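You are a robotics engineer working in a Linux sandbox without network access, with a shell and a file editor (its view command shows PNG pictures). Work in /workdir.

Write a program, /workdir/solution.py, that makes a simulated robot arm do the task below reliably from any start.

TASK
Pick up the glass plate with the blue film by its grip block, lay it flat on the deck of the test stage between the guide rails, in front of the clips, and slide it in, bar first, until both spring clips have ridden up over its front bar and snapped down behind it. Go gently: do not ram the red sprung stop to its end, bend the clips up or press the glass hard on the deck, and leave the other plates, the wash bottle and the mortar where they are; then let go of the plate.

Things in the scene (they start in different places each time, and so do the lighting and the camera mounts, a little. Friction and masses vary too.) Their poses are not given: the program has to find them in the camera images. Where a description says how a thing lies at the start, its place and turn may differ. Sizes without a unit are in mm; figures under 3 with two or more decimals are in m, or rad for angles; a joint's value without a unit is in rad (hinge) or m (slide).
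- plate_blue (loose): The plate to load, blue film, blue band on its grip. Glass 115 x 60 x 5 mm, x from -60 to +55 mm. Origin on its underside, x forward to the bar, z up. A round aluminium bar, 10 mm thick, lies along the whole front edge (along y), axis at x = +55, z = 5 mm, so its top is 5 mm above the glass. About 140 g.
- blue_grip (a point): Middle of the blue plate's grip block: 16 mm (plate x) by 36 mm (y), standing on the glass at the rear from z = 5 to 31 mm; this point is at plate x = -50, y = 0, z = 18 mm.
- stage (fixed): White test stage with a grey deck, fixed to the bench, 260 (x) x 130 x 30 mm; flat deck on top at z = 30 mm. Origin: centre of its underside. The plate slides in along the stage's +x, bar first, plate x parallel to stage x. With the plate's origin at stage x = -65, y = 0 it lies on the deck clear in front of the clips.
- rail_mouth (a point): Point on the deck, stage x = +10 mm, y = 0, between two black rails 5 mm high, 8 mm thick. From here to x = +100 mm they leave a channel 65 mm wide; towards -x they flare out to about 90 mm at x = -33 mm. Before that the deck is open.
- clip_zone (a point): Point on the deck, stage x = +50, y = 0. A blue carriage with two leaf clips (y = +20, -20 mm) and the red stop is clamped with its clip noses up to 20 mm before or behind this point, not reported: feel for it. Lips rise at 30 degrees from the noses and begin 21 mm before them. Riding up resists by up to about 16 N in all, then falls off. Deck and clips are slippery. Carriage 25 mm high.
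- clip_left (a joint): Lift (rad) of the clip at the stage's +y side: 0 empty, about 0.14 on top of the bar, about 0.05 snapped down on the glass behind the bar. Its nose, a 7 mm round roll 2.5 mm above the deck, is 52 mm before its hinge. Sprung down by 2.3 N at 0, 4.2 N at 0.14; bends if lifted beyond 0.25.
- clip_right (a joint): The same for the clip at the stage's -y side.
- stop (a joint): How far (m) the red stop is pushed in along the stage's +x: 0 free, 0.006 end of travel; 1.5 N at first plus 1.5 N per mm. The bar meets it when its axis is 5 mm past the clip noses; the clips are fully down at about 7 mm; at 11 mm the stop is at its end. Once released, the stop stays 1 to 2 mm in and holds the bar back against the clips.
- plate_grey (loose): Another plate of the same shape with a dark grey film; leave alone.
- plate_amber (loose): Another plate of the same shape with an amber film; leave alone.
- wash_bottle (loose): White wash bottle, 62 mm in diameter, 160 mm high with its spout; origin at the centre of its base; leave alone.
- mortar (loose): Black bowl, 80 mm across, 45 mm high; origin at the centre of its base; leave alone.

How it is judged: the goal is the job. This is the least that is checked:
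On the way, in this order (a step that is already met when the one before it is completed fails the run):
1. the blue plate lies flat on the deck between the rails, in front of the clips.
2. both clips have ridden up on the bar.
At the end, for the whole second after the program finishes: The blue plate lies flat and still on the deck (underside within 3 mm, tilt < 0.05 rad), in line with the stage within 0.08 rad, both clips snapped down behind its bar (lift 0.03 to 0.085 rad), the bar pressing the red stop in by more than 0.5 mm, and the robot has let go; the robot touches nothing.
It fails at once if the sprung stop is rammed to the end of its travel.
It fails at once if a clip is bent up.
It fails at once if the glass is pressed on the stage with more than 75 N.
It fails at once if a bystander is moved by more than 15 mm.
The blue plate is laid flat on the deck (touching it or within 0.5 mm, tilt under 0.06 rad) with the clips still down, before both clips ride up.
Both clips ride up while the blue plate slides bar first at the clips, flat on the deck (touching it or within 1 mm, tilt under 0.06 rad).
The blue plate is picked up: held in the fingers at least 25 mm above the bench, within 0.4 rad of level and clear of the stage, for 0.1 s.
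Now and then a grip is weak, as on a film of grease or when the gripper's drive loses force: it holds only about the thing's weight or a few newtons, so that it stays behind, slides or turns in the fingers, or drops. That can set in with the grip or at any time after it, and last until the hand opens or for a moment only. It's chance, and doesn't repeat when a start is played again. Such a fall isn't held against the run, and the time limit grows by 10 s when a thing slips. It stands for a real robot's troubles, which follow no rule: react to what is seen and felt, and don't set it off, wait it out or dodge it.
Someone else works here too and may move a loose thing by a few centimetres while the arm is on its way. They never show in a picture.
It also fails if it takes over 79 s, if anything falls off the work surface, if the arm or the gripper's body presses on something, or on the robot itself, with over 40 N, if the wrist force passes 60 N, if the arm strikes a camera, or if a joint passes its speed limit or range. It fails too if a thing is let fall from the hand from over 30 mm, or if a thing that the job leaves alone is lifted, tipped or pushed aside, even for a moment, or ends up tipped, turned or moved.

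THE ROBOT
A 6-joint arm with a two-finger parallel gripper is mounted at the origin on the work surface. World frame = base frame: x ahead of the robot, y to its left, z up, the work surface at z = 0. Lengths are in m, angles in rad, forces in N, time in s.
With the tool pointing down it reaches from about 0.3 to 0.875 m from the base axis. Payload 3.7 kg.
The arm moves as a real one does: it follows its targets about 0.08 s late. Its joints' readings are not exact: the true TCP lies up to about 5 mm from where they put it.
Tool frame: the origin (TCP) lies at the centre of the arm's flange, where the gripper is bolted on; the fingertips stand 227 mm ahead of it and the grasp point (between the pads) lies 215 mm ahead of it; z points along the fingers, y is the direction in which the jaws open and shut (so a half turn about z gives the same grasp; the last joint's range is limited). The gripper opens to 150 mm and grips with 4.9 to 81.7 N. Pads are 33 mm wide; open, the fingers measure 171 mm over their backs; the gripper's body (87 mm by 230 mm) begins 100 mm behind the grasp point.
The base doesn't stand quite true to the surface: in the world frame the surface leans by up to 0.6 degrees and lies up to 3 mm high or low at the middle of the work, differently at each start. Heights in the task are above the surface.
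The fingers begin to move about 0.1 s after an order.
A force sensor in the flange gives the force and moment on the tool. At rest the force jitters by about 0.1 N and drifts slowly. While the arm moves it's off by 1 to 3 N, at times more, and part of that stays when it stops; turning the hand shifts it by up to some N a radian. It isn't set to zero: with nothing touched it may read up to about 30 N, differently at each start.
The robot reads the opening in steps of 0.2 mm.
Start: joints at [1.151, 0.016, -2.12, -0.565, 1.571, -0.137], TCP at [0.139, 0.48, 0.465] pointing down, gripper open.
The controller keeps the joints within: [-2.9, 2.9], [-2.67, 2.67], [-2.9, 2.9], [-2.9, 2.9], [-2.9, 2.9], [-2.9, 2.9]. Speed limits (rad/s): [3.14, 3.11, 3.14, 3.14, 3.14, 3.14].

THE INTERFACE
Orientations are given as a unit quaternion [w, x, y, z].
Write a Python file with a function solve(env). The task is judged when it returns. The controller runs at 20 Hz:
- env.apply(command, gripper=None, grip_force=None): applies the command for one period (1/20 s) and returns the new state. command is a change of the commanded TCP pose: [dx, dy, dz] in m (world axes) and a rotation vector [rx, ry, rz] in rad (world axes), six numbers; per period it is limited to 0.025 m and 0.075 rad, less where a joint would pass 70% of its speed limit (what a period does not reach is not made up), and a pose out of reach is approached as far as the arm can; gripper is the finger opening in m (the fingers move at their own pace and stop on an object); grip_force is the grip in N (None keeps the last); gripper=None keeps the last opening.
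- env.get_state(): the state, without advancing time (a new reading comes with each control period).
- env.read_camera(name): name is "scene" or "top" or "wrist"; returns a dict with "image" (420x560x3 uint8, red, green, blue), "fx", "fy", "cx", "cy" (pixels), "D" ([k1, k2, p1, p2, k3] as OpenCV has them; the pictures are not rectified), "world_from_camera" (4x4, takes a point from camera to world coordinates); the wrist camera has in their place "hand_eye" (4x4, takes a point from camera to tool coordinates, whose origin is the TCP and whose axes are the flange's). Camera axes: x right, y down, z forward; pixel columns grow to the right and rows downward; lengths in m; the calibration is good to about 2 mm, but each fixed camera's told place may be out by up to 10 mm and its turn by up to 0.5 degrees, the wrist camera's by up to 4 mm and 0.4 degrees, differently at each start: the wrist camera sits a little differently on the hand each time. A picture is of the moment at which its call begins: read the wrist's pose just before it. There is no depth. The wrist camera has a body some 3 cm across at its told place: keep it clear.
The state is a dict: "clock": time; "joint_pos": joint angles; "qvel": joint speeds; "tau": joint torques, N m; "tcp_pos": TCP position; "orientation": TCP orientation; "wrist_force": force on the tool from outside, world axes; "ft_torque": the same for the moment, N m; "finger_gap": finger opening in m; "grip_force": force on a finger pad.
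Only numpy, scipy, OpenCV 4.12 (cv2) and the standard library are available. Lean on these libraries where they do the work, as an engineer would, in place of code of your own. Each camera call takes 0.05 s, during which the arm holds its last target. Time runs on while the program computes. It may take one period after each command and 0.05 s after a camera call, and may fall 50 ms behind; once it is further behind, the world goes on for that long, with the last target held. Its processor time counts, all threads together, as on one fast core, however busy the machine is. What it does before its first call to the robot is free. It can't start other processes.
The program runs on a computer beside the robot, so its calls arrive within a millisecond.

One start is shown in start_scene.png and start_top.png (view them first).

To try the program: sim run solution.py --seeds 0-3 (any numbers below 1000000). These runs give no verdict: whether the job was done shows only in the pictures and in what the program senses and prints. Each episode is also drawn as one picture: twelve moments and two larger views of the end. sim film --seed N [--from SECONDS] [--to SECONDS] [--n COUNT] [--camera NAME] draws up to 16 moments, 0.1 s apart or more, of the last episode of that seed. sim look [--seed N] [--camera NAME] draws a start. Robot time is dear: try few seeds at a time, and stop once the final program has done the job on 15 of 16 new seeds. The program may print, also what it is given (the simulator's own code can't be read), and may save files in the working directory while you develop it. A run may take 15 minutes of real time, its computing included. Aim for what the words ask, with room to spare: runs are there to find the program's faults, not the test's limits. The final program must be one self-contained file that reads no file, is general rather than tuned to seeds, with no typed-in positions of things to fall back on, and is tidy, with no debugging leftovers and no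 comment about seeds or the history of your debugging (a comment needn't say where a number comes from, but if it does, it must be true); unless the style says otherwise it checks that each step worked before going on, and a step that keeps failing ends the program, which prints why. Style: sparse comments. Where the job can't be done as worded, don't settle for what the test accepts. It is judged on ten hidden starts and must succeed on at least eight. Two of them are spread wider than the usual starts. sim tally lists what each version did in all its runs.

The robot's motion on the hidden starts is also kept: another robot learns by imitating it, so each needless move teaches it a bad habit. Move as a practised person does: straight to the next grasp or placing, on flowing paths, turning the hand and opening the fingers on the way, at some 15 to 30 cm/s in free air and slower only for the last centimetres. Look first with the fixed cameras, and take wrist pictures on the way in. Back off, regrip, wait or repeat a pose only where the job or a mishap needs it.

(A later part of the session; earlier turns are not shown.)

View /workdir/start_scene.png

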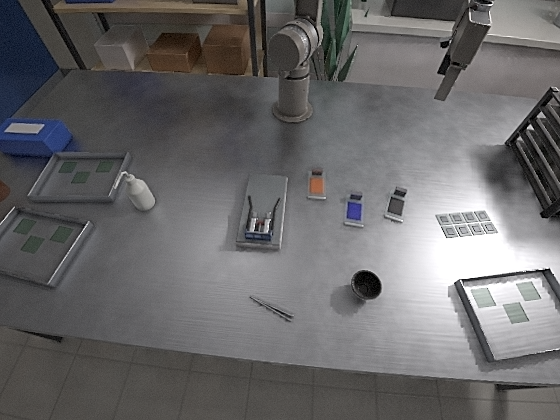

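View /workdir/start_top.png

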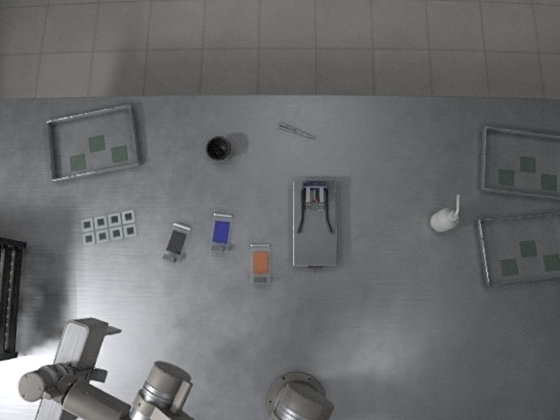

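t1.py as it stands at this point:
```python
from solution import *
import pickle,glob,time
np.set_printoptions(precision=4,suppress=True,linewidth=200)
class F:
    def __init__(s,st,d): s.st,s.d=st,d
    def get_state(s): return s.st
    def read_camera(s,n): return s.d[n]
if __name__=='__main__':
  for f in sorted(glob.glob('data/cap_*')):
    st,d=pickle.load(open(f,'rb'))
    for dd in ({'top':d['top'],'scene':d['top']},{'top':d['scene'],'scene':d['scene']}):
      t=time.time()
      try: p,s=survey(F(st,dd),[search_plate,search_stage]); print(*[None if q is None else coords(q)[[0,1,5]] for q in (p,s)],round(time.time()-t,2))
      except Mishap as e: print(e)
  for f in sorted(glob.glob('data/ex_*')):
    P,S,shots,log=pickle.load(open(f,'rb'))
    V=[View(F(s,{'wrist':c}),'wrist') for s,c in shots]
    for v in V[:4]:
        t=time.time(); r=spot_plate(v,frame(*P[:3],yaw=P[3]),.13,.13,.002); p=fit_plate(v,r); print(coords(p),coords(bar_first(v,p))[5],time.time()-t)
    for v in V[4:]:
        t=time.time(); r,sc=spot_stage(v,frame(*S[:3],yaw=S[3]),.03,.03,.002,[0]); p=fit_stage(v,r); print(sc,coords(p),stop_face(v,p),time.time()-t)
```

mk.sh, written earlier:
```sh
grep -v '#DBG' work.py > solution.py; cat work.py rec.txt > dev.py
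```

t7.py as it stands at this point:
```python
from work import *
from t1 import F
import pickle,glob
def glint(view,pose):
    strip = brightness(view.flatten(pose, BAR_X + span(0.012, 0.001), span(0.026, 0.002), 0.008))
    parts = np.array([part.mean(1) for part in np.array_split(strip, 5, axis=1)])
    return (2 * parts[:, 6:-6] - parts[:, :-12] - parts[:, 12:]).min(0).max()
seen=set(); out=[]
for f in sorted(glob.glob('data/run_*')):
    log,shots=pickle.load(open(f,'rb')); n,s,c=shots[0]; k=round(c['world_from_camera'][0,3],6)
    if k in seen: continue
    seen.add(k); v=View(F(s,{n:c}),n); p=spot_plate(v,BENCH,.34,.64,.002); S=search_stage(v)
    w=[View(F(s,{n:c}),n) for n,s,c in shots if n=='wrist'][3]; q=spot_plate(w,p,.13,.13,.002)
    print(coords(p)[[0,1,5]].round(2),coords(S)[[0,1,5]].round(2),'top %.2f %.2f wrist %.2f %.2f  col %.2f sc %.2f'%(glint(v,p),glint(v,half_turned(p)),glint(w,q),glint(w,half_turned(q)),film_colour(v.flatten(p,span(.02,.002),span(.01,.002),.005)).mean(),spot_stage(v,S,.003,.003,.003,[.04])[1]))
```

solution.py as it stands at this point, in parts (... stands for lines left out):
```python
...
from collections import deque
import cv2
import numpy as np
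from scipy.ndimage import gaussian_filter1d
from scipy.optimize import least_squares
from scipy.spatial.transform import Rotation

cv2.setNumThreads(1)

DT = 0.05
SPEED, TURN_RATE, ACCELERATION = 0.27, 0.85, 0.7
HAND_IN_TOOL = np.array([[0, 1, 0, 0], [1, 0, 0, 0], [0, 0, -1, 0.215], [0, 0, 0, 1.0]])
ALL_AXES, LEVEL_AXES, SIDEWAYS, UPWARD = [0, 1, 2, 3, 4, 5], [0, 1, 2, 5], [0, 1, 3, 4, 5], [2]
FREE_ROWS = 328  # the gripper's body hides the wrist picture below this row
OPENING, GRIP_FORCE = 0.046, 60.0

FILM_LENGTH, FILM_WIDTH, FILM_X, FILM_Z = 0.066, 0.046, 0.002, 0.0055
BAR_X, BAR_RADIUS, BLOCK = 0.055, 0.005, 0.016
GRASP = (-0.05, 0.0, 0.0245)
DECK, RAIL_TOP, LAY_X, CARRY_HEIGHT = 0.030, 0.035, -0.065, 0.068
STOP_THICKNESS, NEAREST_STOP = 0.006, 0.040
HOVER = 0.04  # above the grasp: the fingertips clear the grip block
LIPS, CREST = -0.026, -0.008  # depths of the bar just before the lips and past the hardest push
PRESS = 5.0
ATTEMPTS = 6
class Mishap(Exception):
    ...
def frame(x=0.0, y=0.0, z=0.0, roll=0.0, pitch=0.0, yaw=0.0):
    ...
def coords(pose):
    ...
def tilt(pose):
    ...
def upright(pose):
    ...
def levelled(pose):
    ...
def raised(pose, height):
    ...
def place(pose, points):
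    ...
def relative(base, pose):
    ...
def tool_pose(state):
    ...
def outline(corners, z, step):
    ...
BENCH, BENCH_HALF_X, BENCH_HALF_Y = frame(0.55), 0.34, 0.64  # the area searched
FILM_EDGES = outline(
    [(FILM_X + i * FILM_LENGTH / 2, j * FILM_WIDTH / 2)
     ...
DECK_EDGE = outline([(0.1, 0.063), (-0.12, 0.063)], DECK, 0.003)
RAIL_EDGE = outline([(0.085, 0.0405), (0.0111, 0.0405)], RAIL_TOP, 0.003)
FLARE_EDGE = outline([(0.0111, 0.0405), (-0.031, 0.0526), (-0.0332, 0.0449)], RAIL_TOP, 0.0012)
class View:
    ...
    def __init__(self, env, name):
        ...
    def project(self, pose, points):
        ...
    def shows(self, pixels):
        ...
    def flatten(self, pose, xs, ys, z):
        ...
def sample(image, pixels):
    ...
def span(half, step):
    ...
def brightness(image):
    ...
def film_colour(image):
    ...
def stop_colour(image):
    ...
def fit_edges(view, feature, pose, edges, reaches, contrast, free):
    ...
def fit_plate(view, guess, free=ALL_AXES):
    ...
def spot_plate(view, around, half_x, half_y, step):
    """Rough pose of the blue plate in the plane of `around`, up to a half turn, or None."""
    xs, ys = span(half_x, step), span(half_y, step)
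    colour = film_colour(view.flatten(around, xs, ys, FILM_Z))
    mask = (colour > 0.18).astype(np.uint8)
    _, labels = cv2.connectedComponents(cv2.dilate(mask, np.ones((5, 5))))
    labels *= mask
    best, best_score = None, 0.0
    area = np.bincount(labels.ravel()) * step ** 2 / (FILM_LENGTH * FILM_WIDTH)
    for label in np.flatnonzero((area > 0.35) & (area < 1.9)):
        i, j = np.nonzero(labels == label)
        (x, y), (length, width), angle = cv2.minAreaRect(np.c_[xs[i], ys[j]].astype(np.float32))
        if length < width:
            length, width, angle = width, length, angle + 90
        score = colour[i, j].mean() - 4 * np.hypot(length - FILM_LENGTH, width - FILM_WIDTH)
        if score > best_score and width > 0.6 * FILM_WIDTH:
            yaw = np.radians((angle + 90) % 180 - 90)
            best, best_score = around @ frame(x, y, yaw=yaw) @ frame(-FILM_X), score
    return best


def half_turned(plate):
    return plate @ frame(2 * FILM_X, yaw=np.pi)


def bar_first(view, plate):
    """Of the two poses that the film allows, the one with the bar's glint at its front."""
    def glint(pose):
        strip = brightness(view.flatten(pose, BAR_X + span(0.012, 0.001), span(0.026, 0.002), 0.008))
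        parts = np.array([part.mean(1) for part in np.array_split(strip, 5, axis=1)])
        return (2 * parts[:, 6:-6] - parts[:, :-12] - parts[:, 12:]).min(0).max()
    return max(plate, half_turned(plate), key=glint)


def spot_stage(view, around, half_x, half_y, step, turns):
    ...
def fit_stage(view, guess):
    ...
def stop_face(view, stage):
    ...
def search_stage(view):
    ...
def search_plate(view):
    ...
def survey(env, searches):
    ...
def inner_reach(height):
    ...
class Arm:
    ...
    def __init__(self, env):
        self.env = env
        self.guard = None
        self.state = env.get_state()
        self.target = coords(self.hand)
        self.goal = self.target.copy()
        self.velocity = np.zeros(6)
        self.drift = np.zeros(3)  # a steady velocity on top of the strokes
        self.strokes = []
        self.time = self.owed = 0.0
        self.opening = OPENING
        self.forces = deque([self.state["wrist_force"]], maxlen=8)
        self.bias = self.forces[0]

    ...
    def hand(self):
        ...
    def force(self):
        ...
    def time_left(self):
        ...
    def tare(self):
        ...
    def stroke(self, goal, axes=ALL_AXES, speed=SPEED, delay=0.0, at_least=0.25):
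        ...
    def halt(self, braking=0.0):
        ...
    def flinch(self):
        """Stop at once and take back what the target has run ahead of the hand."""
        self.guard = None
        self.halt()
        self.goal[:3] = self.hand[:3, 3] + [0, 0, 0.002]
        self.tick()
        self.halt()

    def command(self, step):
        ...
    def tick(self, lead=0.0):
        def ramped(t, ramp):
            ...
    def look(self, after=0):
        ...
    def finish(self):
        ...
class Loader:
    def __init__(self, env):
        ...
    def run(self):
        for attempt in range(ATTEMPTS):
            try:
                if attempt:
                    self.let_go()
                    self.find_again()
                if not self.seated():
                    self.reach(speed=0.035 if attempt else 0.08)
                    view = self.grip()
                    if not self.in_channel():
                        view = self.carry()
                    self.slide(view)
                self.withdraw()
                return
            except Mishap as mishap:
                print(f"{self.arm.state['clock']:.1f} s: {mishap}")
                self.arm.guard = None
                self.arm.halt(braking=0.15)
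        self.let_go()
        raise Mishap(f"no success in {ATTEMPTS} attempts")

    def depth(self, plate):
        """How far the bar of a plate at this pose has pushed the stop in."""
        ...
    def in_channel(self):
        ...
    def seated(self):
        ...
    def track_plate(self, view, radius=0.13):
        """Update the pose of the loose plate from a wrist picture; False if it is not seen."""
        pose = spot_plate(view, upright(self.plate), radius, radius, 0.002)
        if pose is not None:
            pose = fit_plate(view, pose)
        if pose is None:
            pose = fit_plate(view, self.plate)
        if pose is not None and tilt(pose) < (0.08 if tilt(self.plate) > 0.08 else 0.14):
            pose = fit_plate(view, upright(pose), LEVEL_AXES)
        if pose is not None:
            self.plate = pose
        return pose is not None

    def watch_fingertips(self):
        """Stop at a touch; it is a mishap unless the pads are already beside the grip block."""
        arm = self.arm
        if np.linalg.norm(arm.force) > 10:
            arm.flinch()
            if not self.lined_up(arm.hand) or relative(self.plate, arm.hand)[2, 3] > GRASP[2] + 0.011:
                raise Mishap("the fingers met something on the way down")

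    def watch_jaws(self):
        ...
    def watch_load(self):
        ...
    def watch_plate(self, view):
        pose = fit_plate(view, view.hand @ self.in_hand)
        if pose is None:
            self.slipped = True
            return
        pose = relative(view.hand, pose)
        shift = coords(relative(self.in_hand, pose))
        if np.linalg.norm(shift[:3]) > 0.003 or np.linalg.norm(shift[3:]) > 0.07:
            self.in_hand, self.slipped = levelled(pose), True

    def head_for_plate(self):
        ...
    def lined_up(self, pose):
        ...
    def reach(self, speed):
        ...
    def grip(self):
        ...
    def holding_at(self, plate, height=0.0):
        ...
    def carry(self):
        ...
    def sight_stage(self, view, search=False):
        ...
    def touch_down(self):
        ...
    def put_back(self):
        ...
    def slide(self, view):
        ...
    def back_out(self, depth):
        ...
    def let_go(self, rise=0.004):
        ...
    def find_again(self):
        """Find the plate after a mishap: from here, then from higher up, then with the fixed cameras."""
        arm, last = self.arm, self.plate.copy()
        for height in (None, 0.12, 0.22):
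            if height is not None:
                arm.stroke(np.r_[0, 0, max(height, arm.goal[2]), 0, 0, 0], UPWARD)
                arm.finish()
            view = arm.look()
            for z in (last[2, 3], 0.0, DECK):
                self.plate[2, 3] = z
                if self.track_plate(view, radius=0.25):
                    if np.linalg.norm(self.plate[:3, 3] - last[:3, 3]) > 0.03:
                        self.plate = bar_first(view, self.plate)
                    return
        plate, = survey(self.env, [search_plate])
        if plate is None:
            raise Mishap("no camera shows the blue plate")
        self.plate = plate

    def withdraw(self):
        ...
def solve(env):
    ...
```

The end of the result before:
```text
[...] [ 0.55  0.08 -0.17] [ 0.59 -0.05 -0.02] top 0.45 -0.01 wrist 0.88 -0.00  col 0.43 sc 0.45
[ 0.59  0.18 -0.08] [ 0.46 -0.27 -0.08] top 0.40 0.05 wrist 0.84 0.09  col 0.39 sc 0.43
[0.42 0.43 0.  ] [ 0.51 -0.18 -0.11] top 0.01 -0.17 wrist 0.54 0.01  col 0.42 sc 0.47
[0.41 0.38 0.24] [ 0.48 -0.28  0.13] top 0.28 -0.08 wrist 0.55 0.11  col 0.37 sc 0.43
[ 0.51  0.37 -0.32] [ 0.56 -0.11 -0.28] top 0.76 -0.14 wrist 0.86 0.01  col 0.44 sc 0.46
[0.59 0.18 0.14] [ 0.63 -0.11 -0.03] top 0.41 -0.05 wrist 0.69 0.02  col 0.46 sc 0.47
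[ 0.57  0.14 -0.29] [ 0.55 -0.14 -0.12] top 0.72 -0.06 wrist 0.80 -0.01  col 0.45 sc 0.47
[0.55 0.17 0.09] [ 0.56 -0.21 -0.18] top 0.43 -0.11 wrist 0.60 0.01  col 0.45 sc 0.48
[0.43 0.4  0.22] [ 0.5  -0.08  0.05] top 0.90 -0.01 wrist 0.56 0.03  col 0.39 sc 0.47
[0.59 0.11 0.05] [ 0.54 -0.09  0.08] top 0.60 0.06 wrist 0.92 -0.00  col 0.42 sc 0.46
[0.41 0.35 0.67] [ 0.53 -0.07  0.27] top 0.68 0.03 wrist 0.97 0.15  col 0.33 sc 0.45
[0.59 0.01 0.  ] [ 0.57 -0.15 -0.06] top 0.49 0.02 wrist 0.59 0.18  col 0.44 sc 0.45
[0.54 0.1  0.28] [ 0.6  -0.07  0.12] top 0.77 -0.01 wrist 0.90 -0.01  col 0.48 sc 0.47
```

```bash
cd /workdir; python3 - <<'E'
s=open('work.py').read()
def rep(a,b):
    global s
    assert s.count(a)==1,a
    s=s.replace(a,b)
rep('''def half_turned(plate):
    return plate @ frame(2 * FILM_X, yaw=np.pi)


''','')
rep('''"""Of the two poses that the film allows, the one with the bar's glint at its front."""''','''"""The pose, turned about the film if the bar's glint is clearly at the other end."""''')
rep("    return max(plate, half_turned(plate), key=glint)\n","    turned = plate @ frame(2 * FILM_X, yaw=np.pi)\n    return turned if glint(turned) > glint(plate) + 0.25 else plate\n")
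rep("mask = (colour > 0.18).astype(np.uint8)","mask = (colour > np.clip(cv2.blur(colour, (9, 9)).max() / 2, 0.07, 0.18)).astype(np.uint8)")
a=s.index("        if pose is not None and tilt(pose) <"); b=s.index("    def watch_fingertips")
s=s[:a]+'''        if pose is None:
            return False
        if tilt(pose) < (0.08 if tilt(self.plate) > 0.08 else 0.14):
            flat = fit_plate(view, upright(pose), LEVEL_AXES)
            pose = upright(pose) if flat is None else flat
        self.plate = bar_first(view, pose)
        return True

'''+s[b:]
rep('''                    if np.linalg.norm(self.plate[:3, 3] - last[:3, 3]) > 0.03:
                        self.plate = bar_first(view, self.plate)
''','')
rep("arm, last = self.arm, self.plate.copy()","arm, last_z = self.arm, self.plate[2, 3]")
rep("(last[2, 3], 0.0, DECK)","(last_z, 0.0, DECK)")
rep('''        for attempt in range(ATTEMPTS):
            try:
                if attempt:
''','''        mishaps = []
        while len(mishaps) < ATTEMPTS and mishaps[-3:] != mishaps[-1:] * 3 or not mishaps:
            try:
                if mishaps:
''')
rep("0.035 if attempt else","0.04 if mishaps else")
rep('''                self.arm.halt(braking=0.15)
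        self.let_go()
        raise Mishap(f"no success in {ATTEMPTS} attempts")
''','''                self.arm.halt(braking=0.15)
                mishaps.append(str(mishap))
                if len(mishaps) == ATTEMPTS or mishaps[-3:].count(mishaps[-1]) == 3:
                    self.let_go(rise=0.05)
                    raise Mishap(f"{mishap}, on attempt {len(mishaps)}") from None
''')
rep("while len(mishaps) < ATTEMPTS and mishaps[-3:] != mishaps[-1:] * 3 or not mishaps:","while True:")
open('work.py','w').write(s)
E
sh mk.sh; cat > t8.py <<'E'
from work import *
from t1 import F
from t7 import glint
E
sed -i 's/^seen=set/if __name__!="__main__": glob.glob=lambda x:[]\nseen=set/' t7.py
cat > t8.py <<'E'
from work import *
from t1 import F
import pickle,glob,time
def glint(view,pose):
    strip = brightness(view.flatten(pose, BAR_X + span(0.012, 0.001), span(0.026, 0.002), 0.008))
    parts = np.array([part.mean(1) for part in np.array_split(strip, 5, axis=1)])
    return (2 * parts[:, 6:-6] - parts[:, :-12] - parts[:, 12:]).min(0).max()
R=[];miss=0;T=[]
for f in sorted(glob.glob('data/run_*')):
    log,shots=pickle.load(open(f,'rb')); n,s,c=shots[0]; L=Loader.__new__(Loader); L.plate=search_plate(View(F(s,{n:c}),n))
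    W=[(s,View(F(s,{n:c}),n)) for n,s,c in shots if n=='wrist']; first=True
    for s,v in W:
        if s['finger_gap']<.02: first=False; L.plate=upright(v.hand@frame(.051,0,-.024)); continue
        t=time.process_time(); ok=L.track_plate(v,.13 if first else .25); T.append((first,time.process_time()-t))
        if ok: R.append((glint(v,L.plate@frame(2*FILM_X,yaw=np.pi))-glint(v,L.plate),abs(coords(L.plate)[5]),f[-8:-4],s['clock']))
        elif first: miss+=1; print('miss',f[-8:-4],s['clock'])
print(len(R),miss,sorted(R)[-5:],sorted(R,key=lambda r:r[1])[-3:]); T=np.array(T); print(T[T[:,0]==1,1].max(),T[:,1].max())
E
python3 t8.py; sed -n '/^# -* the job/,$p' solution.py
```

```text
618 0 [(np.float32(0.19433069), np.float64(0.09887201069832213), '4012', 9.75), (np.float32(0.20320702), np.float64(0.17461263477231492), '6802', 10.5), (np.float32(0.22062111), np.float64(0.04526053912786783), '8664', 9.95), (np.float32(0.23536682), np.float64(0.21814935229904978), '0515', 31.0), (np.float32(0.24153614), np.float64(0.014010864213653834), '1375', 13.8583)] [(np.float32(-0.9084778), np.float64(0.6745008122744464), '3535', 1.05), (np.float32(-0.79834414), np.float64(0.674635852411438), '3535', 2.3), (np.float32(-0.6347804), np.float64(0.6754676611488118), '3535', 0.85)]
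0.029028161000000052 0.03549227500000107
# ---------------------------------------------------------------- the job

class Loader:
    def __init__(self, env):
        self.env = env
        self.plate, self.stage = survey(env, [search_plate, search_stage])
        if self.plate is None or self.stage is None:
            raise Mishap("the fixed cameras do not show the blue plate and the stage")
        self.arm = Arm(env)
        self.in_hand = None
        self.slipped = False
        self.weak_ticks = 0
        self.stage_sighted = False
        self.face = None  # stage x of the free stop

    def run(self):
        mishaps = []
        while True:
            try:
                if mishaps:
                    self.let_go()
                    self.find_again()
                if not self.seated():
                    self.reach(speed=0.04 if mishaps else 0.08)
                    view = self.grip()
                    if not self.in_channel():
                        view = self.carry()
                    self.slide(view)
                self.withdraw()
                return
            except Mishap as mishap:
                print(f"{self.arm.state['clock']:.1f} s: {mishap}")
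                self.arm.guard = None
                self.arm.halt(braking=0.15)
                mishaps.append(str(mishap))
                if len(mishaps) == ATTEMPTS or mishaps[-3:].count(mishaps[-1]) == 3:
                    self.let_go(rise=0.05)
                    raise Mishap(f"{mishap}, on attempt {len(mishaps)}") from None

    def depth(self, plate):
        """How far the bar of a plate at this pose has pushed the stop in."""
        return relative(self.stage, plate)[0, 3] + BAR_X + BAR_RADIUS - (self.face or NEAREST_STOP)

    def in_channel(self):
        if not self.stage_sighted:
            return False
        pose = relative(self.stage, self.plate)
        x, y, z = place(pose, [BAR_X, 0, 0])
        return (x > -0.03 and abs(y) < 0.004 + 0.25 * max(0.01 - x, 0) and abs(z - DECK) < 0.008
                and tilt(pose) < 0.06 and abs(coords(pose)[5]) < 0.1)

    def seated(self):
        return self.face is not None and self.in_channel() and self.depth(self.plate) > -0.0025

    def track_plate(self, view, radius=0.13):
        """Update the pose of the loose plate from a wrist picture; False if it is not seen."""
        pose = spot_plate(view, upright(self.plate), radius, radius, 0.002)
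        if pose is not None:
            pose = fit_plate(view, pose)
        if pose is None:
            pose = fit_plate(view, self.plate)
        if pose is None:
            return False
        if tilt(pose) < (0.08 if tilt(self.plate) > 0.08 else 0.14):
            flat = fit_plate(view, upright(pose), LEVEL_AXES)
            pose = upright(pose) if flat is None else flat
        self.plate = bar_first(view, pose)
        return True

    def watch_fingertips(self):
        """Stop at a touch; it is a mishap unless the pads are already beside the grip block."""
        arm = self.arm
        if np.linalg.norm(arm.force) > 10:
            arm.flinch()
            if not self.lined_up(arm.hand) or relative(self.plate, arm.hand)[2, 3] > GRASP[2] + 0.011:
                raise Mishap("the fingers met something on the way down")

    def watch_jaws(self):
        gap, squeeze = self.arm.state["finger_gap"], self.arm.state["grip_force"]
        if gap < BLOCK - 0.004:
            raise Mishap("the plate left the fingers")
        self.weak_ticks = self.weak_ticks + 1 if squeeze < 0.8 * GRIP_FORCE else 0
        if gap > BLOCK + 0.0015 or self.weak_ticks > 4:
            self.slipped = True

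    def watch_load(self):
        self.watch_jaws()
        if self.arm.force[2] > 10:
            self.arm.flinch()
            raise Mishap("the plate touched down early")

    def watch_plate(self, view):
        pose = fit_plate(view, view.hand @ self.in_hand)
        if pose is None:
            self.slipped = True
            return
        pose = relative(view.hand, pose)
        shift = coords(relative(self.in_hand, pose))
        if np.linalg.norm(shift[:3]) > 0.003 or np.linalg.norm(shift[3:]) > 0.07:
            self.in_hand, self.slipped = levelled(pose), True

    def head_for_plate(self):
        """Plan a path to just above the grip block, rising first if the hand is low."""
        arm = self.arm
        goal = coords(self.plate @ frame(*GRASP) @ frame(z=HOVER))
        if arm.goal[2] < goal[2]:
            arm.stroke(goal, SIDEWAYS, delay=0.7 * arm.stroke(goal, UPWARD))
        else:
            across = arm.stroke(goal, SIDEWAYS, speed=0.25)
            arm.stroke(goal, UPWARD, speed=0.14, delay=max(across - (arm.goal[2] - goal[2]) / 0.14, 0))

    def lined_up(self, pose):
        """Whether the hand at `pose` can go straight down around the grip block."""
        error = coords(relative(self.plate @ frame(*GRASP), pose))
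        return np.hypot(*error[:2]) < 0.007 and np.linalg.norm(error[3:]) < 0.08

    def reach(self, speed):
        """Bring the open fingers down around the grip block, watching the plate on the way."""
        arm = self.arm
        x, y, z = place(self.plate, GRASP)
        if np.hypot(x, y) < inner_reach(z) - 0.025:
            raise Mishap("the plate lies too close to the robot's base to be gripped")
        if not self.lined_up(arm.hand):
            self.head_for_plate()
        while arm.time_left > 1.3:
            arm.tick()
        arm.guard = self.watch_fingertips
        arm.tare()
        descending, misses, deadline = False, 0, arm.time + 8
        while not descending or arm.hand[2, 3] - arm.goal[2] > 0.03:
            if misses > 2 or arm.time > deadline:
                raise Mishap("the wrist camera has lost the blue plate")
            if not self.track_plate(arm.look(after=1 if descending else 2)):
                misses += not arm.strokes
                continue
            grasp = self.plate @ frame(*GRASP)
            if descending and not self.lined_up(frame(*arm.goal)):
                descending = False
                arm.halt(braking=0.1)
                self.head_for_plate()
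            elif descending or (self.lined_up(frame(*arm.target))
                                and arm.target[2] - grasp[2, 3] < HOVER + 0.035):
                descending = True
                arm.stroke(coords(grasp), speed=speed)
            else:
                arm.stroke(coords(grasp @ frame(z=HOVER)), at_least=0.3)
        arm.finish()
        arm.guard = None

    def grip(self):
        arm = self.arm
        arm.tare()
        arm.opening = 0.0
        for _ in range(10):
            arm.tick()
            if arm.state["finger_gap"] < BLOCK + 0.001:
                break
        view = arm.look()
        pose = fit_plate(view, self.plate)
        if pose is None or abs(arm.state["finger_gap"] - BLOCK) > 0.002:
            raise Mishap("the fingers did not close on the grip block")
        in_hand = levelled(relative(view.hand, pose))
        if np.any(np.abs(place(in_hand, GRASP)) > [0.009, 0.009, 0.013]):
            raise Mishap("the grip block is not in the middle of the pads")
        self.plate, self.in_hand = levelled(pose), in_hand
        self.slipped, self.weak_ticks = False, 0
        arm.guard = self.watch_jaws
        return view

    def holding_at(self, plate, height=0.0):
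        """Hand coordinates that hold the plate at `height` above the pose `plate`."""
        return raised(plate @ np.linalg.inv(self.in_hand), height)

    def carry(self):
        """Lift the plate over to the stage and lay it on the deck, sighting the rails on the way."""
        arm = self.arm
        if not self.stage_sighted and abs(self.plate[2, 3]) < 0.012:
            self.stage[2, 3] = self.plate[2, 3]
        spot = self.stage @ frame(LAY_X, 0, DECK)
        goal = self.holding_at(spot, CARRY_HEIGHT - DECK)
        arm.stroke(goal, SIDEWAYS, delay=0.6 * arm.stroke(goal, UPWARD, speed=0.16))
        arm.guard = self.watch_load
        sighted, misses = False, 0
        while not sighted or arm.target[2] - arm.goal[2] > 0.012:
            view = arm.look(after=1 if arm.time_left < 0.8 else 2)
            self.watch_plate(view)
            here = place(view.hand @ self.in_hand, [0, 0, 0])
            to_go, gone = (np.hypot(*(pose[:2, 3] - here[:2])) for pose in (spot, self.plate))
            if self.slipped and gone < min(to_go, 0.06):
                self.put_back()
                raise Mishap("the grip weakened as the plate was lifted")
            if to_go > 0.05:
                continue
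            if self.sight_stage(view, search=True):
                spot = self.stage @ frame(LAY_X, 0, DECK)
                goal = self.holding_at(spot, 0.007)
                arm.stroke(goal, UPWARD, speed=0.08, delay=max(arm.time_left - 0.4, 0) * (not sighted))
                arm.stroke(goal, SIDEWAYS, at_least=0.3)
                sighted = True
            elif not arm.strokes:
                misses += 1
                if misses > 3:
                    self.put_back()
                    raise Mishap("the wrist camera does not show the rails")
        self.touch_down()
        view = arm.look()
        self.watch_plate(view)
        self.plate = view.hand @ self.in_hand
        if self.slipped or place(self.in_hand, GRASP)[2] < -0.006:
            raise Mishap("the grip is not firm enough to push with")
        if not self.in_channel():
            raise Mishap("the plate does not lie flat between the rails")
        return view

    def sight_stage(self, view, search=False):
        guess = self.stage
        if search:
            guess, _ = spot_stage(view, guess, 0.03, 0.03, 0.002, span(0.06, 0.03))
        stage = fit_stage(view, guess)
        if stage is not None:
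            self.stage, self.stage_sighted = stage, True
            self.face = stop_face(view, stage)
        return stage is not None

    def touch_down(self):
        """Let the planned descent run on into a creep until the plate bears on something."""
        arm = self.arm
        arm.guard = self.watch_jaws
        arm.tare()
        floor = arm.goal[2] - 0.028
        arm.drift[2] = -0.011
        while arm.force[2] < 4:
            if arm.target[2] < floor:
                raise Mishap("the plate found nothing to rest on")
            arm.tick()
        arm.halt()
        arm.goal[2] = max(arm.goal[2], arm.hand[2, 3] - 0.0007)

    def put_back(self):
        """Set the plate down where it was picked up."""
        arm = self.arm
        arm.halt(braking=0.15)
        goal = self.holding_at(self.plate, 0.009)
        across = arm.stroke(goal, SIDEWAYS)
        far = np.hypot(*(goal - arm.target)[:2]) > 0.02
        arm.stroke(goal, UPWARD, speed=0.12, delay=max(across - 0.3, 0) * far)
        while arm.time_left > 0.2:
            arm.tick()
        self.touch_down()

    def slide(self, view):
        """Push the plate along the deck until the clips are felt to ride up, let go and land."""
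        arm = self.arm
        self.stage[2, 3] = self.plate[2, 3] - DECK
        self.sight_stage(view)
        start = relative(self.stage, frame(*arm.goal) @ self.in_hand)
        arm.stroke(self.holding_at(self.stage @ frame(start[0, 3])), SIDEWAYS, at_least=0.4)
        speed, relief, peak, trough = 0.0, 0.0, 0.0, np.inf
        for _ in range(300):
            push, side, support = arm.force @ self.stage[:3, :3] * [-1, 1, 1]
            depth = self.depth(arm.hand @ self.in_hand)
            at_clips = depth > LIPS
            weak = depth < CREST and (self.slipped or (at_clips and self.weak_ticks))
            if weak or push > 26 or support > 40:
                self.back_out(depth)
                raise Mishap("the grip weakened while pushing" if weak else "the plate jammed")
            peak = max(peak, push) * at_clips
            if push < peak / 3 and peak > 5 and depth > CREST:
                trough = min(trough, push)
            if push > max(trough + 4, 2) or depth > 0.0028:
                arm.halt()
                return
            wanted = 0.01 if depth > -0.005 else np.clip(5 * (LIPS + 0.002 - depth), 0.022, 0.08)
            speed = min(wanted, speed + 0.02)
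            arm.drift = self.stage[:3, :3] @ [speed, 8e-4 * (side - np.clip(side, -3, 3)), 0]
            # Pushing on the clips tips the hand onto the bar: give way, but only while that lasts.
            rise = np.clip(3e-5 * (support - PRESS), -4e-4, 0.0 if at_clips else 2e-4)
            ease = np.clip(3e-5 * (support - 14), -relief, min(0.001 - relief, 2e-4)) * at_clips
            relief += ease
            arm.goal[2] += rise + ease
            if self.face is not None or depth < -0.036:
                arm.tick()
            else:
                self.sight_stage(arm.look())
                if self.face is None and depth > -0.015:
                    raise Mishap("the wrist camera does not show the red stop")
        raise Mishap("the plate does not slide")

    def back_out(self, depth):
        """Draw the bar back clear of the clips' lips, or only a little if it is past their noses."""
        arm = self.arm
        arm.guard = None
        arm.halt()
        distance = max(depth - LIPS + 0.001, 0.002) if depth < CREST else 0.002
        arm.stroke(arm.goal - np.r_[distance * self.stage[:3, 0], 0, 0, 0], speed=0.05)
        arm.finish()

    def let_go(self, rise=0.004):
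        """Open the fingers, rising meanwhile so that a fingertip cannot drag the glass."""
        arm = self.arm
        arm.guard = None
        if self.in_hand is not None:
            self.plate = levelled(arm.hand @ self.in_hand)
        self.in_hand, arm.opening = None, OPENING
        arm.tick()
        arm.stroke(arm.goal + rise, UPWARD, speed=0.15, at_least=0.15)
        arm.finish()
        for _ in range(10):
            if arm.state["finger_gap"] < BLOCK + 0.012:
                arm.tick()

    def find_again(self):
        """Find the plate after a mishap: from here, then from higher up, then with the fixed cameras."""
        arm, last_z = self.arm, self.plate[2, 3]
        for height in (None, 0.12, 0.22):
            if height is not None:
                arm.stroke(np.r_[0, 0, max(height, arm.goal[2]), 0, 0, 0], UPWARD)
                arm.finish()
            view = arm.look()
            for z in (last_z, 0.0, DECK):
                self.plate[2, 3] = z
                if self.track_plate(view, radius=0.25):
                    return
        plate, = survey(self.env, [search_plate])
        if plate is None:
            raise Mishap("no camera shows the blue plate")
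        self.plate = plate

    def withdraw(self):
        """Let go, rise clear of the grip block and check that the plate stays under the clips."""
        arm = self.arm
        self.let_go(rise=0.05)
        view = arm.look()
        self.sight_stage(view)
        if not (self.track_plate(view) and self.seated()):
            raise Mishap("the plate did not stay under the clips")
        print("Loaded: the plate lies on the deck with its bar against the stop.")


def solve(env):
    try:
        Loader(env).run()
    except Mishap as mishap:
        print(f"Stopped: {mishap}.")
```

```bash
cd /workdir; python3 - <<'E'
s=open('work.py').read()
def rep(a,b):
    global s
    assert s.count(a)==1,a
    s=s.replace(a,b)
rep('''        self.plate = bar_first(view, pose)
''','''        self.plate = pose
        if not self.in_channel():
            self.plate = bar_first(view, pose)
''')
rep("abs(y) < 0.004 + 0.25","abs(y) < 0.005 + 0.22")
rep('''        self.guard = None
        self.halt()
        self.goal[:3] = self.hand[:3, 3] + [0, 0, 0.002]
        self.tick()
        self.halt()
''','''        guard, self.guard = self.guard, None
        self.halt()
        self.goal[:3] = self.hand[:3, 3] + [0, 0, 0.002]
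        self.tick()
        self.halt()
        self.guard = guard
''')
rep('''        arm.guard = self.watch_load
        sighted, misses''','''        sighted, misses''')
rep('''                sighted = True
''','''                if not sighted:
                    arm.tare()
                sighted, arm.guard = True, self.watch_load
''')
rep("until the clips are felt to ride up, let go and land.","until the clips are felt to ride up and snap down.")
rep('''            if push > max(trough + 4, 2) or depth > 0.0028:
                arm.halt()
                return
''','''            snapped = push > max(trough + 4, 2)
            if snapped or depth > 0.0028:
                arm.halt()
                print(f"Pushed with up to {peak:.0f} N; the snap was {'felt' if snapped else 'not felt'}.")
                return
''')
rep("FREE_ROWS = 328  # the gripper's body hides the wrist picture below this row","FREE_ROWS = 328  # the gripper's body hides the wrist picture from about this row down")
rep("        self.guard = None\n        self.state = env","        self.guard = None  # called after every period\n        self.state = env")
open('work.py','w').write(s)
E
sh mk.sh; grep -nE 'DEBUG|DBG|print' solution.py; awk 'length>110' solution.py; sim run solution.py --seeds 100-107 | sed 's/(forces smoothed.*limit)//'
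```

```text
454:                print(f"{self.arm.state['clock']:.1f} s: {mishap}")
698:                print(f"Pushed with up to {peak:.0f} N; the snap was {'felt' if snapped else 'not felt'}.")
764:        print("Loaded: the plate lies on the deck with its bar against the stop.")
771:        print(f"Stopped: {mishap}.")
seed 100: ran (11.15 s)
  peaks : {'wrist_N': 22.47, 'joint_speed': 0.3}
  printed:
    Pushed with up to 15 N; the snap was felt.
    Loaded: the plate lies on the deck with its bar against the stop.
seed 101: ran (10.45 s)
  peaks : {'wrist_N': 23.76, 'joint_speed': 0.37}
  printed:
    Pushed with up to 17 N; the snap was felt.
    Loaded: the plate lies on the deck with its bar against the stop.
seed 102: ran (11.32 s, 0.07 s of it while the program computed)
  peaks : {'wrist_N': 19.55, 'joint_speed': 0.51}; upsets: ['plate_blue was moved 26 mm at 1.6 s']
  printed:
    Pushed with up to 15 N; the snap was felt.
    Loaded: the plate lies on the deck with its bar against the stop.
seed 103: ran (11.45 s)
  peaks : {'wrist_N': 20.37, 'joint_speed': 0.32}; upsets: ['plate_blue was moved 18 mm at 1.1 s']
  printed:
    Pushed with up to 13 N; the snap was felt.
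    Loaded: the plate lies on the deck with its bar against the stop.
seed 104: ran (10.85 s)
  peaks : {'wrist_N': 23.56, 'joint_speed': 0.25}
  printed:
    Pushed with up to 16 N; the snap was felt.
    Loaded: the plate lies on the deck with its bar against the stop.
seed 105: ran (10.9 s)
  peaks : {'wrist_N': 23.02, 'joint_speed': 0.31}; upsets: ['plate_blue was moved 29 mm at 1.9 s']
  printed:
    Pushed with up to 16 N; the snap was felt.
    Loaded: the plate lies on the deck with its bar against the stop.
seed 106: ran (12.85 s)
  peaks : {'wrist_N': 25.22, 'joint_speed': 0.24}
  printed:
    7.0 s: the grip is not firm enough to push with
    Pushed with up to 17 N; the snap was felt.
    Loaded: the plate lies on the deck with its bar against the stop.
seed 107: ran (10.75 s, 0.05 s of it while the program computed)
  peaks : {'wrist_N': 21.23, 'joint_speed': 0.4}
  printed:
    Pushed with up to 14 N; the snap was felt.
    Loaded: the plate lies on the deck with its bar against the stop.
seed 100 drawn, picture: /workdir/pics/film_73_100.png
seed 101 drawn, picture: /workdir/pics/film_73_101.png
seed 102 drawn, picture: /workdir/pics/film_73_102.png
seed 103 drawn, picture: /workdir/pics/film_73_103.png
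seed 104 drawn, picture: /workdir/pics/film_73_104.png
seed 105 drawn, picture: /workdir/pics/film_73_105.png
seed 106 drawn, picture: /workdir/pics/film_73_106.png
seed 107 drawn, picture: /workdir/pics/film_73_107.png
8 run
```

```bash
cd /workdir; sim run solution.py --seeds 108-115 | sed 's/(forces smoothed.*limit)//' | grep -v drawn; python3 - <<'E'
import cv2,glob,numpy as np
ims=[]
for s in range(100,116):
    im=cv2.imread(sorted(glob.glob(f'pics/film_*_{s}.png'))[-1])[675:,:600]
    ims.append(cv2.putText(cv2.resize(im[150:330,240:520],None,fx=1.75,fy=1.75,interpolation=cv2.INTER_CUBIC),str(s),(4,20),0,.7,(0,255,255),2))
cv2.imwrite('a.png',np.vstack([np.hstack(ims[i:i+4]) for i in range(0,16,4)]))
ims=[]
for s in range(100,116):
    im=cv2.imread(sorted(glob.glob(f'pics/film_*_{s}.png'))[-1]); a,b=im[60:190,30:270],im[450+60:450+190,930:1170]
    ims.append(np.hstack([a,b]))
cv2.imwrite('b.png',np.vstack([np.hstack(ims[i:i+4]) for i in range(0,16,4)]))
E
```

View /workdir/a.png

View /workdir/b.png

```text
seed 108: ran (14.1 s)
  peaks : {'wrist_N': 22.24, 'joint_speed': 0.34}; upsets: ['plate_blue was moved 27 mm at 2.0 s']
  printed:
    5.8 s: the grip weakened as the plate was lifted
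    Pushed with up to 16 N; the snap was felt.
    Loaded: the plate lies on the deck with its bar against the stop.
seed 109: ran (11.1 s)
  peaks : {'wrist_N': 23.69, 'joint_speed': 0.26}
  printed:
    Pushed with up to 17 N; the snap was felt.
    Loaded: the plate lies on the deck with its bar against the stop.
seed 110: ran (10.27 s, 0.07 s of it while the program computed)
  peaks : {'wrist_N': 24.65, 'joint_speed': 0.35}
  printed:
    Pushed with up to 17 N; the snap was felt.
    Loaded: the plate lies on the deck with its bar against the stop.
seed 111: ran (11.35 s)
  peaks : {'wrist_N': 20.74, 'joint_speed': 0.48}
  printed:
    Pushed with up to 14 N; the snap was felt.
    Loaded: the plate lies on the deck with its bar against the stop.
seed 112: ran (10.65 s)
  peaks : {'wrist_N': 22.24, 'joint_speed': 0.35}
  printed:
    Pushed with up to 15 N; the snap was felt.
    Loaded: the plate lies on the deck with its bar against the stop.
seed 113: ran (11.4 s, 0.05 s of it while the program computed)
  peaks : {'wrist_N': 21.68, 'joint_speed': 0.28}
  printed:
    Pushed with up to 15 N; the snap was felt.
    Loaded: the plate lies on the deck with its bar against the stop.
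seed 114: ran (15.6 s)
  peaks : {'wrist_N': 20.81, 'joint_speed': 0.5}
  printed:
    6.2 s: the grip weakened as the plate was lifted
    Pushed with up to 14 N; the snap was felt.
    Loaded: the plate lies on the deck with its bar against the stop.
seed 115: ran (10.77 s, 0.07 s of it while the program computed)
  peaks : {'wrist_N': 18.9, 'joint_speed': 0.36}
  printed:
    Pushed with up to 12 N; the snap was felt.
    Loaded: the plate lies on the deck with its bar against the stop.
8 run
```

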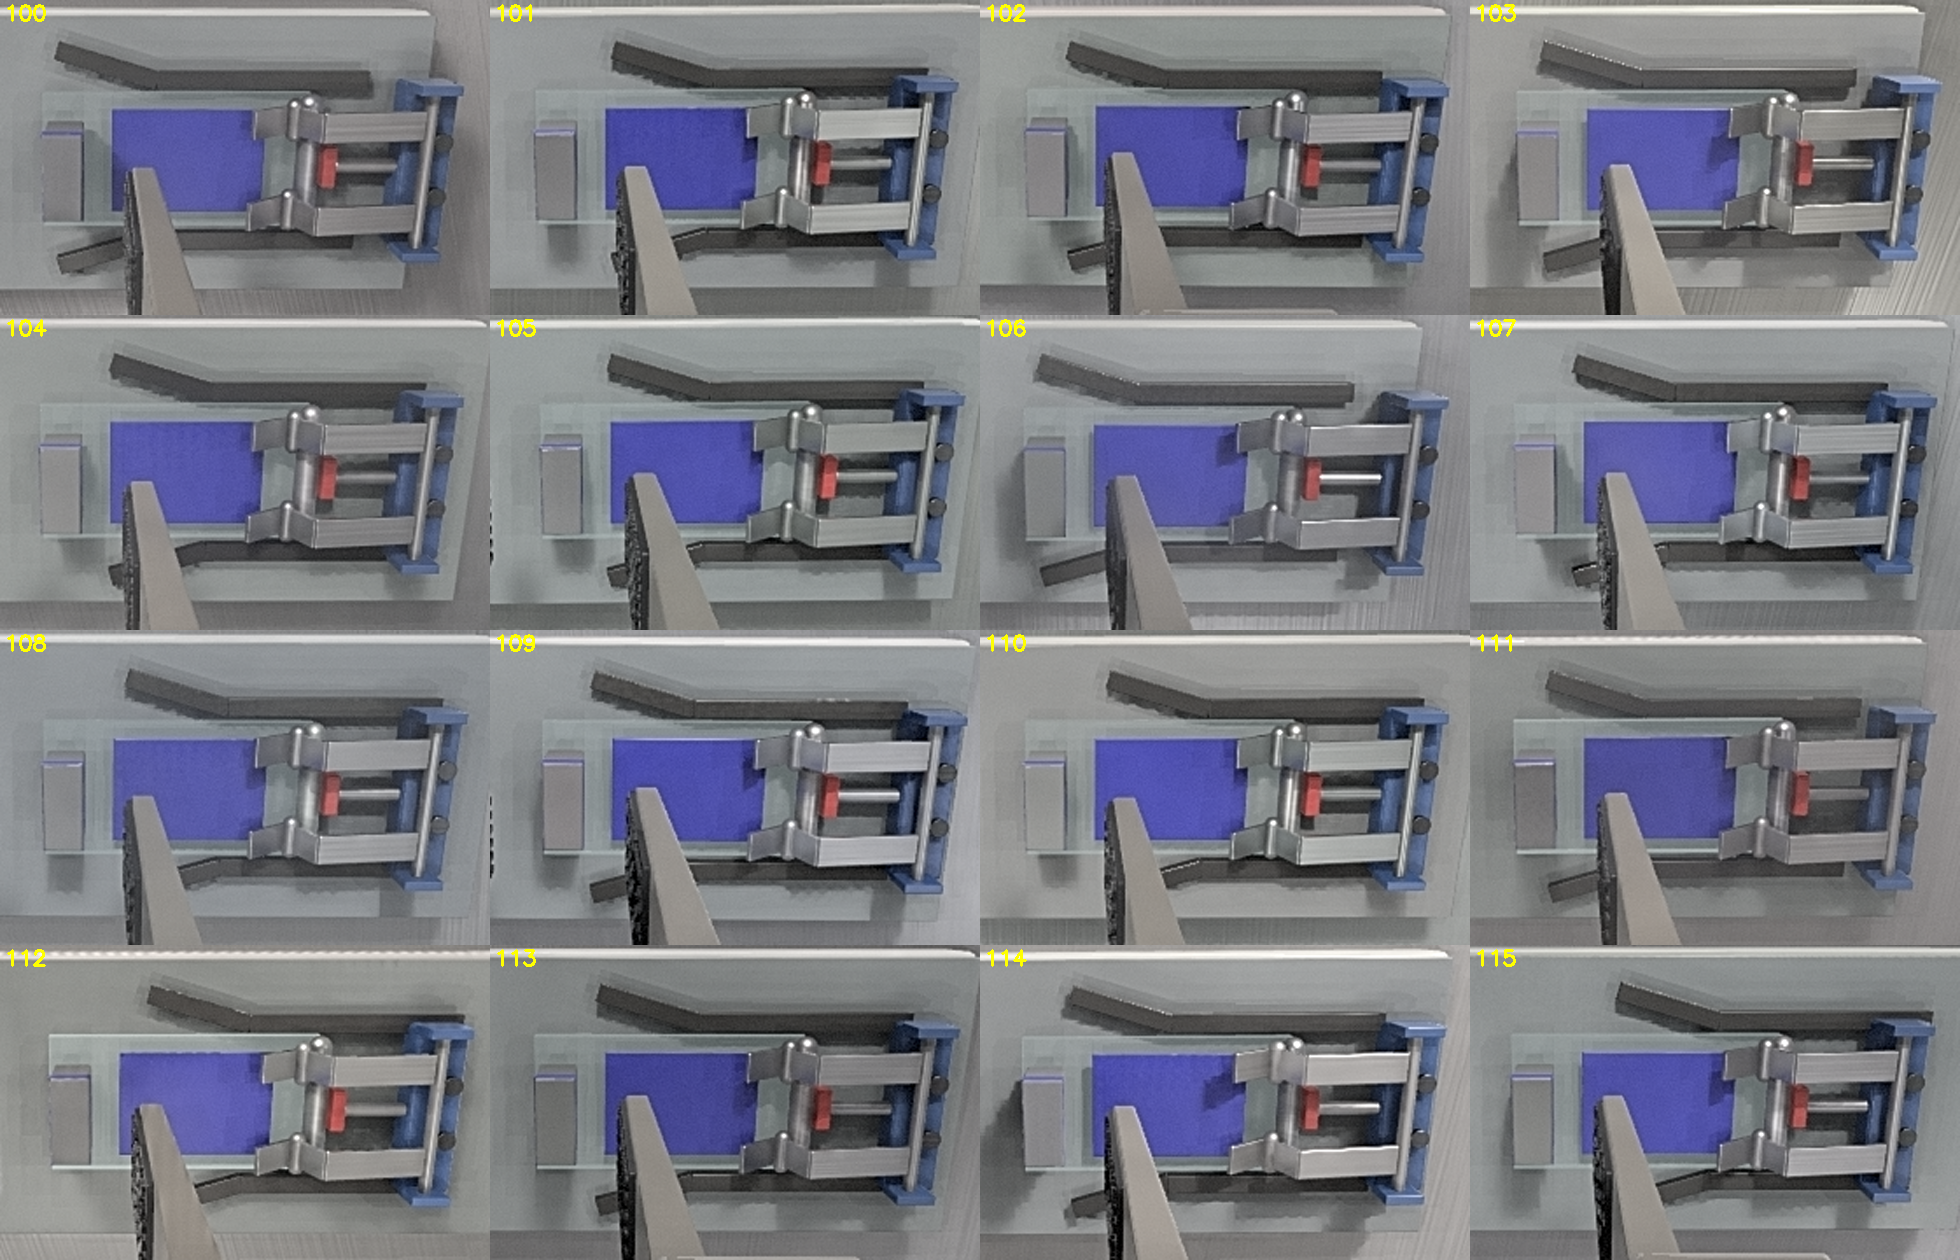

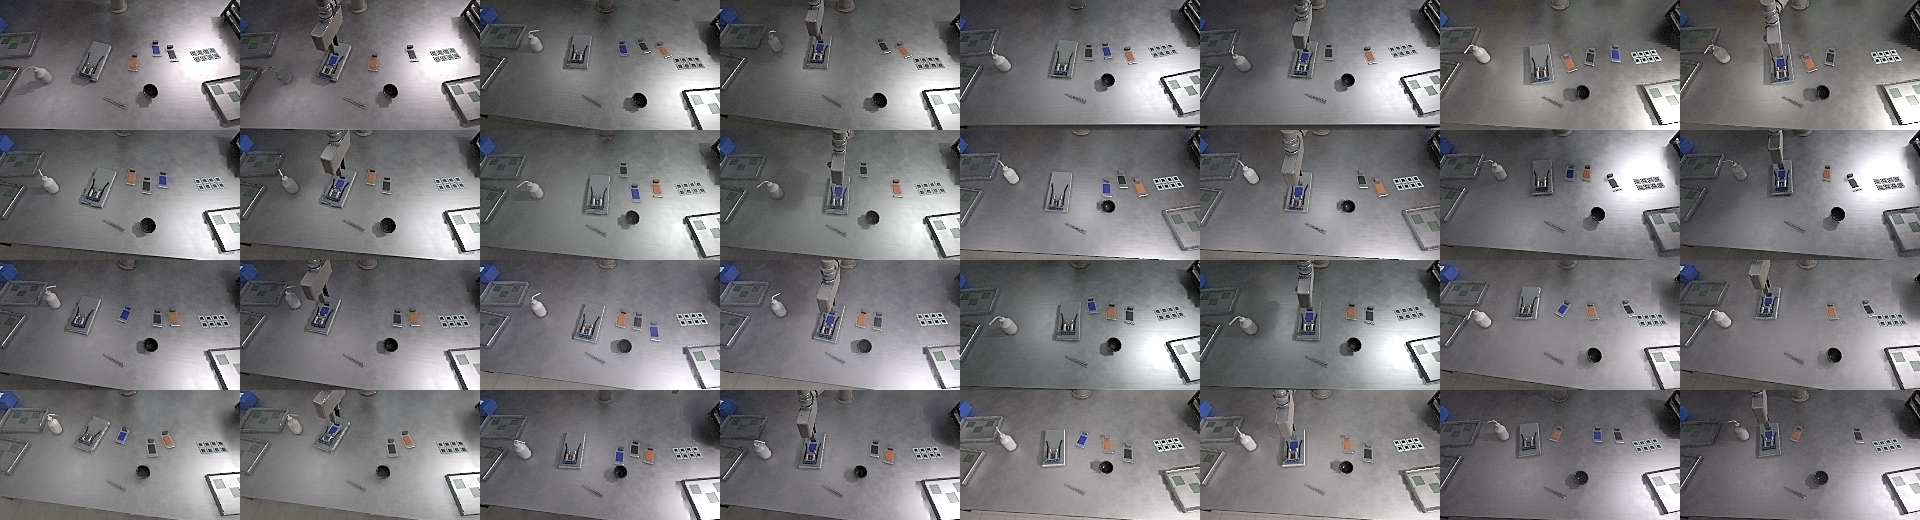

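```bash
cd /workdir; python3 - <<'E'
import ast,re
s=open('solution.py').read(); t=ast.parse(s)
names={n.name for n in ast.walk(t) if isinstance(n,(ast.FunctionDef,ast.ClassDef))}|{n.id for n in ast.walk(t) if isinstance(n,ast.Name) and isinstance(n.ctx,ast.Store)}
print('unused:',[n for n in names if len(re.findall(r'\b'+n+r'\b',s))<2]); print(len(s.splitlines()))
E
grep -n '#' solution.py; sed -n 1,40p solution.py; sim tally | tail -22; mkdir -p dev; mv cap.py co.py ex.py fit.py v*.py t?.py show.py dev.py inj.* rec.txt work.py *.sh o*.txt a.png b.png m_*.png data dev/; ls
```

```text
unused: []
771
21:FREE_ROWS = 328  # the gripper's body hides the wrist picture from about this row down
29:HOVER = 0.04  # above the grasp: the fingertips clear the grip block
30:LIPS, CREST = -0.026, -0.008  # depths of the bar just before the lips and past the hardest push
39:# ---------------------------------------------------------------- geometry
96:BENCH, BENCH_HALF_X, BENCH_HALF_Y = frame(0.55), 0.34, 0.64  # the area searched
100:# The stage's left side passes under the wrist camera, unhidden by the plate and with little parallax.
106:# ---------------------------------------------------------------- vision
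197:    # A finger may hide the rear edge altogether.
315:# ---------------------------------------------------------------- motion
327:        self.guard = None  # called after every period
332:        self.drift = np.zeros(3)  # a steady velocity on top of the strokes
398:        # The controller does not make up what it cuts from a command, so stay within its limits.
423:# ---------------------------------------------------------------- the job
436:        self.face = None  # stage x of the free stop
703:            # Pushing on the clips tips the hand onto the bar: give way, but only while that lasts.
"""Load the blue plate under the spring clips of the test stage.

The grip block is pinched across its thin side, so the rear pad pushes the plate home.
Poses are 4x4 matrices. The hand frame lies at the grasp point, with x along the jaws'
travel and z up the fingers, so it is parallel to the frame of a held plate.
"""
from collections import deque

import cv2
import numpy as np
from scipy.ndimage import gaussian_filter1d
from scipy.optimize import least_squares
from scipy.spatial.transform import Rotation

cv2.setNumThreads(1)

DT = 0.05
SPEED, TURN_RATE, ACCELERATION = 0.27, 0.85, 0.7
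HAND_IN_TOOL = np.array([[0, 1, 0, 0], [1, 0, 0, 0], [0, 0, -1, 0.215], [0, 0, 0, 1.0]])
ALL_AXES, LEVEL_AXES, SIDEWAYS, UPWARD = [0, 1, 2, 3, 4, 5], [0, 1, 2, 5], [0, 1, 3, 4, 5], [2]
FREE_ROWS = 328  # the gripper's body hides the wrist picture from about this row down
OPENING, GRIP_FORCE = 0.046, 60.0

FILM_LENGTH, FILM_WIDTH, FILM_X, FILM_Z = 0.066, 0.046, 0.002, 0.0055
BAR_X, BAR_RADIUS, BLOCK = 0.055, 0.005, 0.016
GRASP = (-0.05, 0.0, 0.0245)
DECK, RAIL_TOP, LAY_X, CARRY_HEIGHT = 0.030, 0.035, -0.065, 0.068
STOP_THICKNESS, NEAREST_STOP = 0.006, 0.040
HOVER = 0.04  # above the grasp: the fingertips clear the grip block
LIPS, CREST = -0.026, -0.008  # depths of the bar just before the lips and past the hardest push
PRESS = 5.0
ATTEMPTS = 6


class Mishap(Exception):
    """A step did not work."""


# ---------------------------------------------------------------- geometry

versions 1-7: 35 runs
version 8, dev.py: 8 runs, on seeds 5-6,13-15,17-19; peak wrist force 24 N, highest fall 0 mm, largest shift of a thing to be left alone 0 mm
version 9, inj.py: 1 runs, on seeds 20; peak wrist force 21 N, highest fall 8 mm, largest shift of a thing to be left alone 0 mm
version 10, inj.py: 1 runs, on seeds 21; peak wrist force 24 N, highest fall 0 mm, largest shift of a thing to be left alone 0 mm
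version 11, inj.py: 1 runs, on seeds 4; peak wrist force 25 N, highest fall 4 mm, largest shift of a thing to be left alone 0 mm
version 12, inj.py: 2 runs, on seeds 22-23; peak wrist force 45 N, highest fall 44 mm, largest shift of a thing to be left alone 10 mm
version 13, inj.py: 1 runs, on seeds 4; peak wrist force 26 N, highest fall 0 mm, largest shift of a thing to be left alone 0 mm
version 14, inj.py: 2 runs, on seeds 23-24; peak wrist force 48 N, highest fall 26 mm, largest shift of a thing to be left alone 1 mm
version 15, inj.py: 3 runs, on seeds 25-27; peak wrist force 21 N, highest fall 46 mm, largest shift of a thing to be left alone 11 mm
version 16, inj.py: 1 runs, on seeds 4; peak wrist force 21 N, highest fall 0 mm, largest shift of a thing to be left alone 0 mm
version 17, inj.py: 2 runs, on seeds 27-28; peak wrist force 26 N, highest fall 21 mm, largest shift of a thing to be left alone 40 mm
version 18, dev.py: 8 runs, on seeds 30-37; peak wrist force 25 N, highest fall 0 mm, largest shift of a thing to be left alone 0 mm
version 19, solution.py as it stands: 16 runs, on seeds 100-115; peak wrist force 25 N, highest fall 0 mm, largest shift of a thing to be left alone 0 mm
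dev
pics
solution.py
start_scene.png
start_top.png
```

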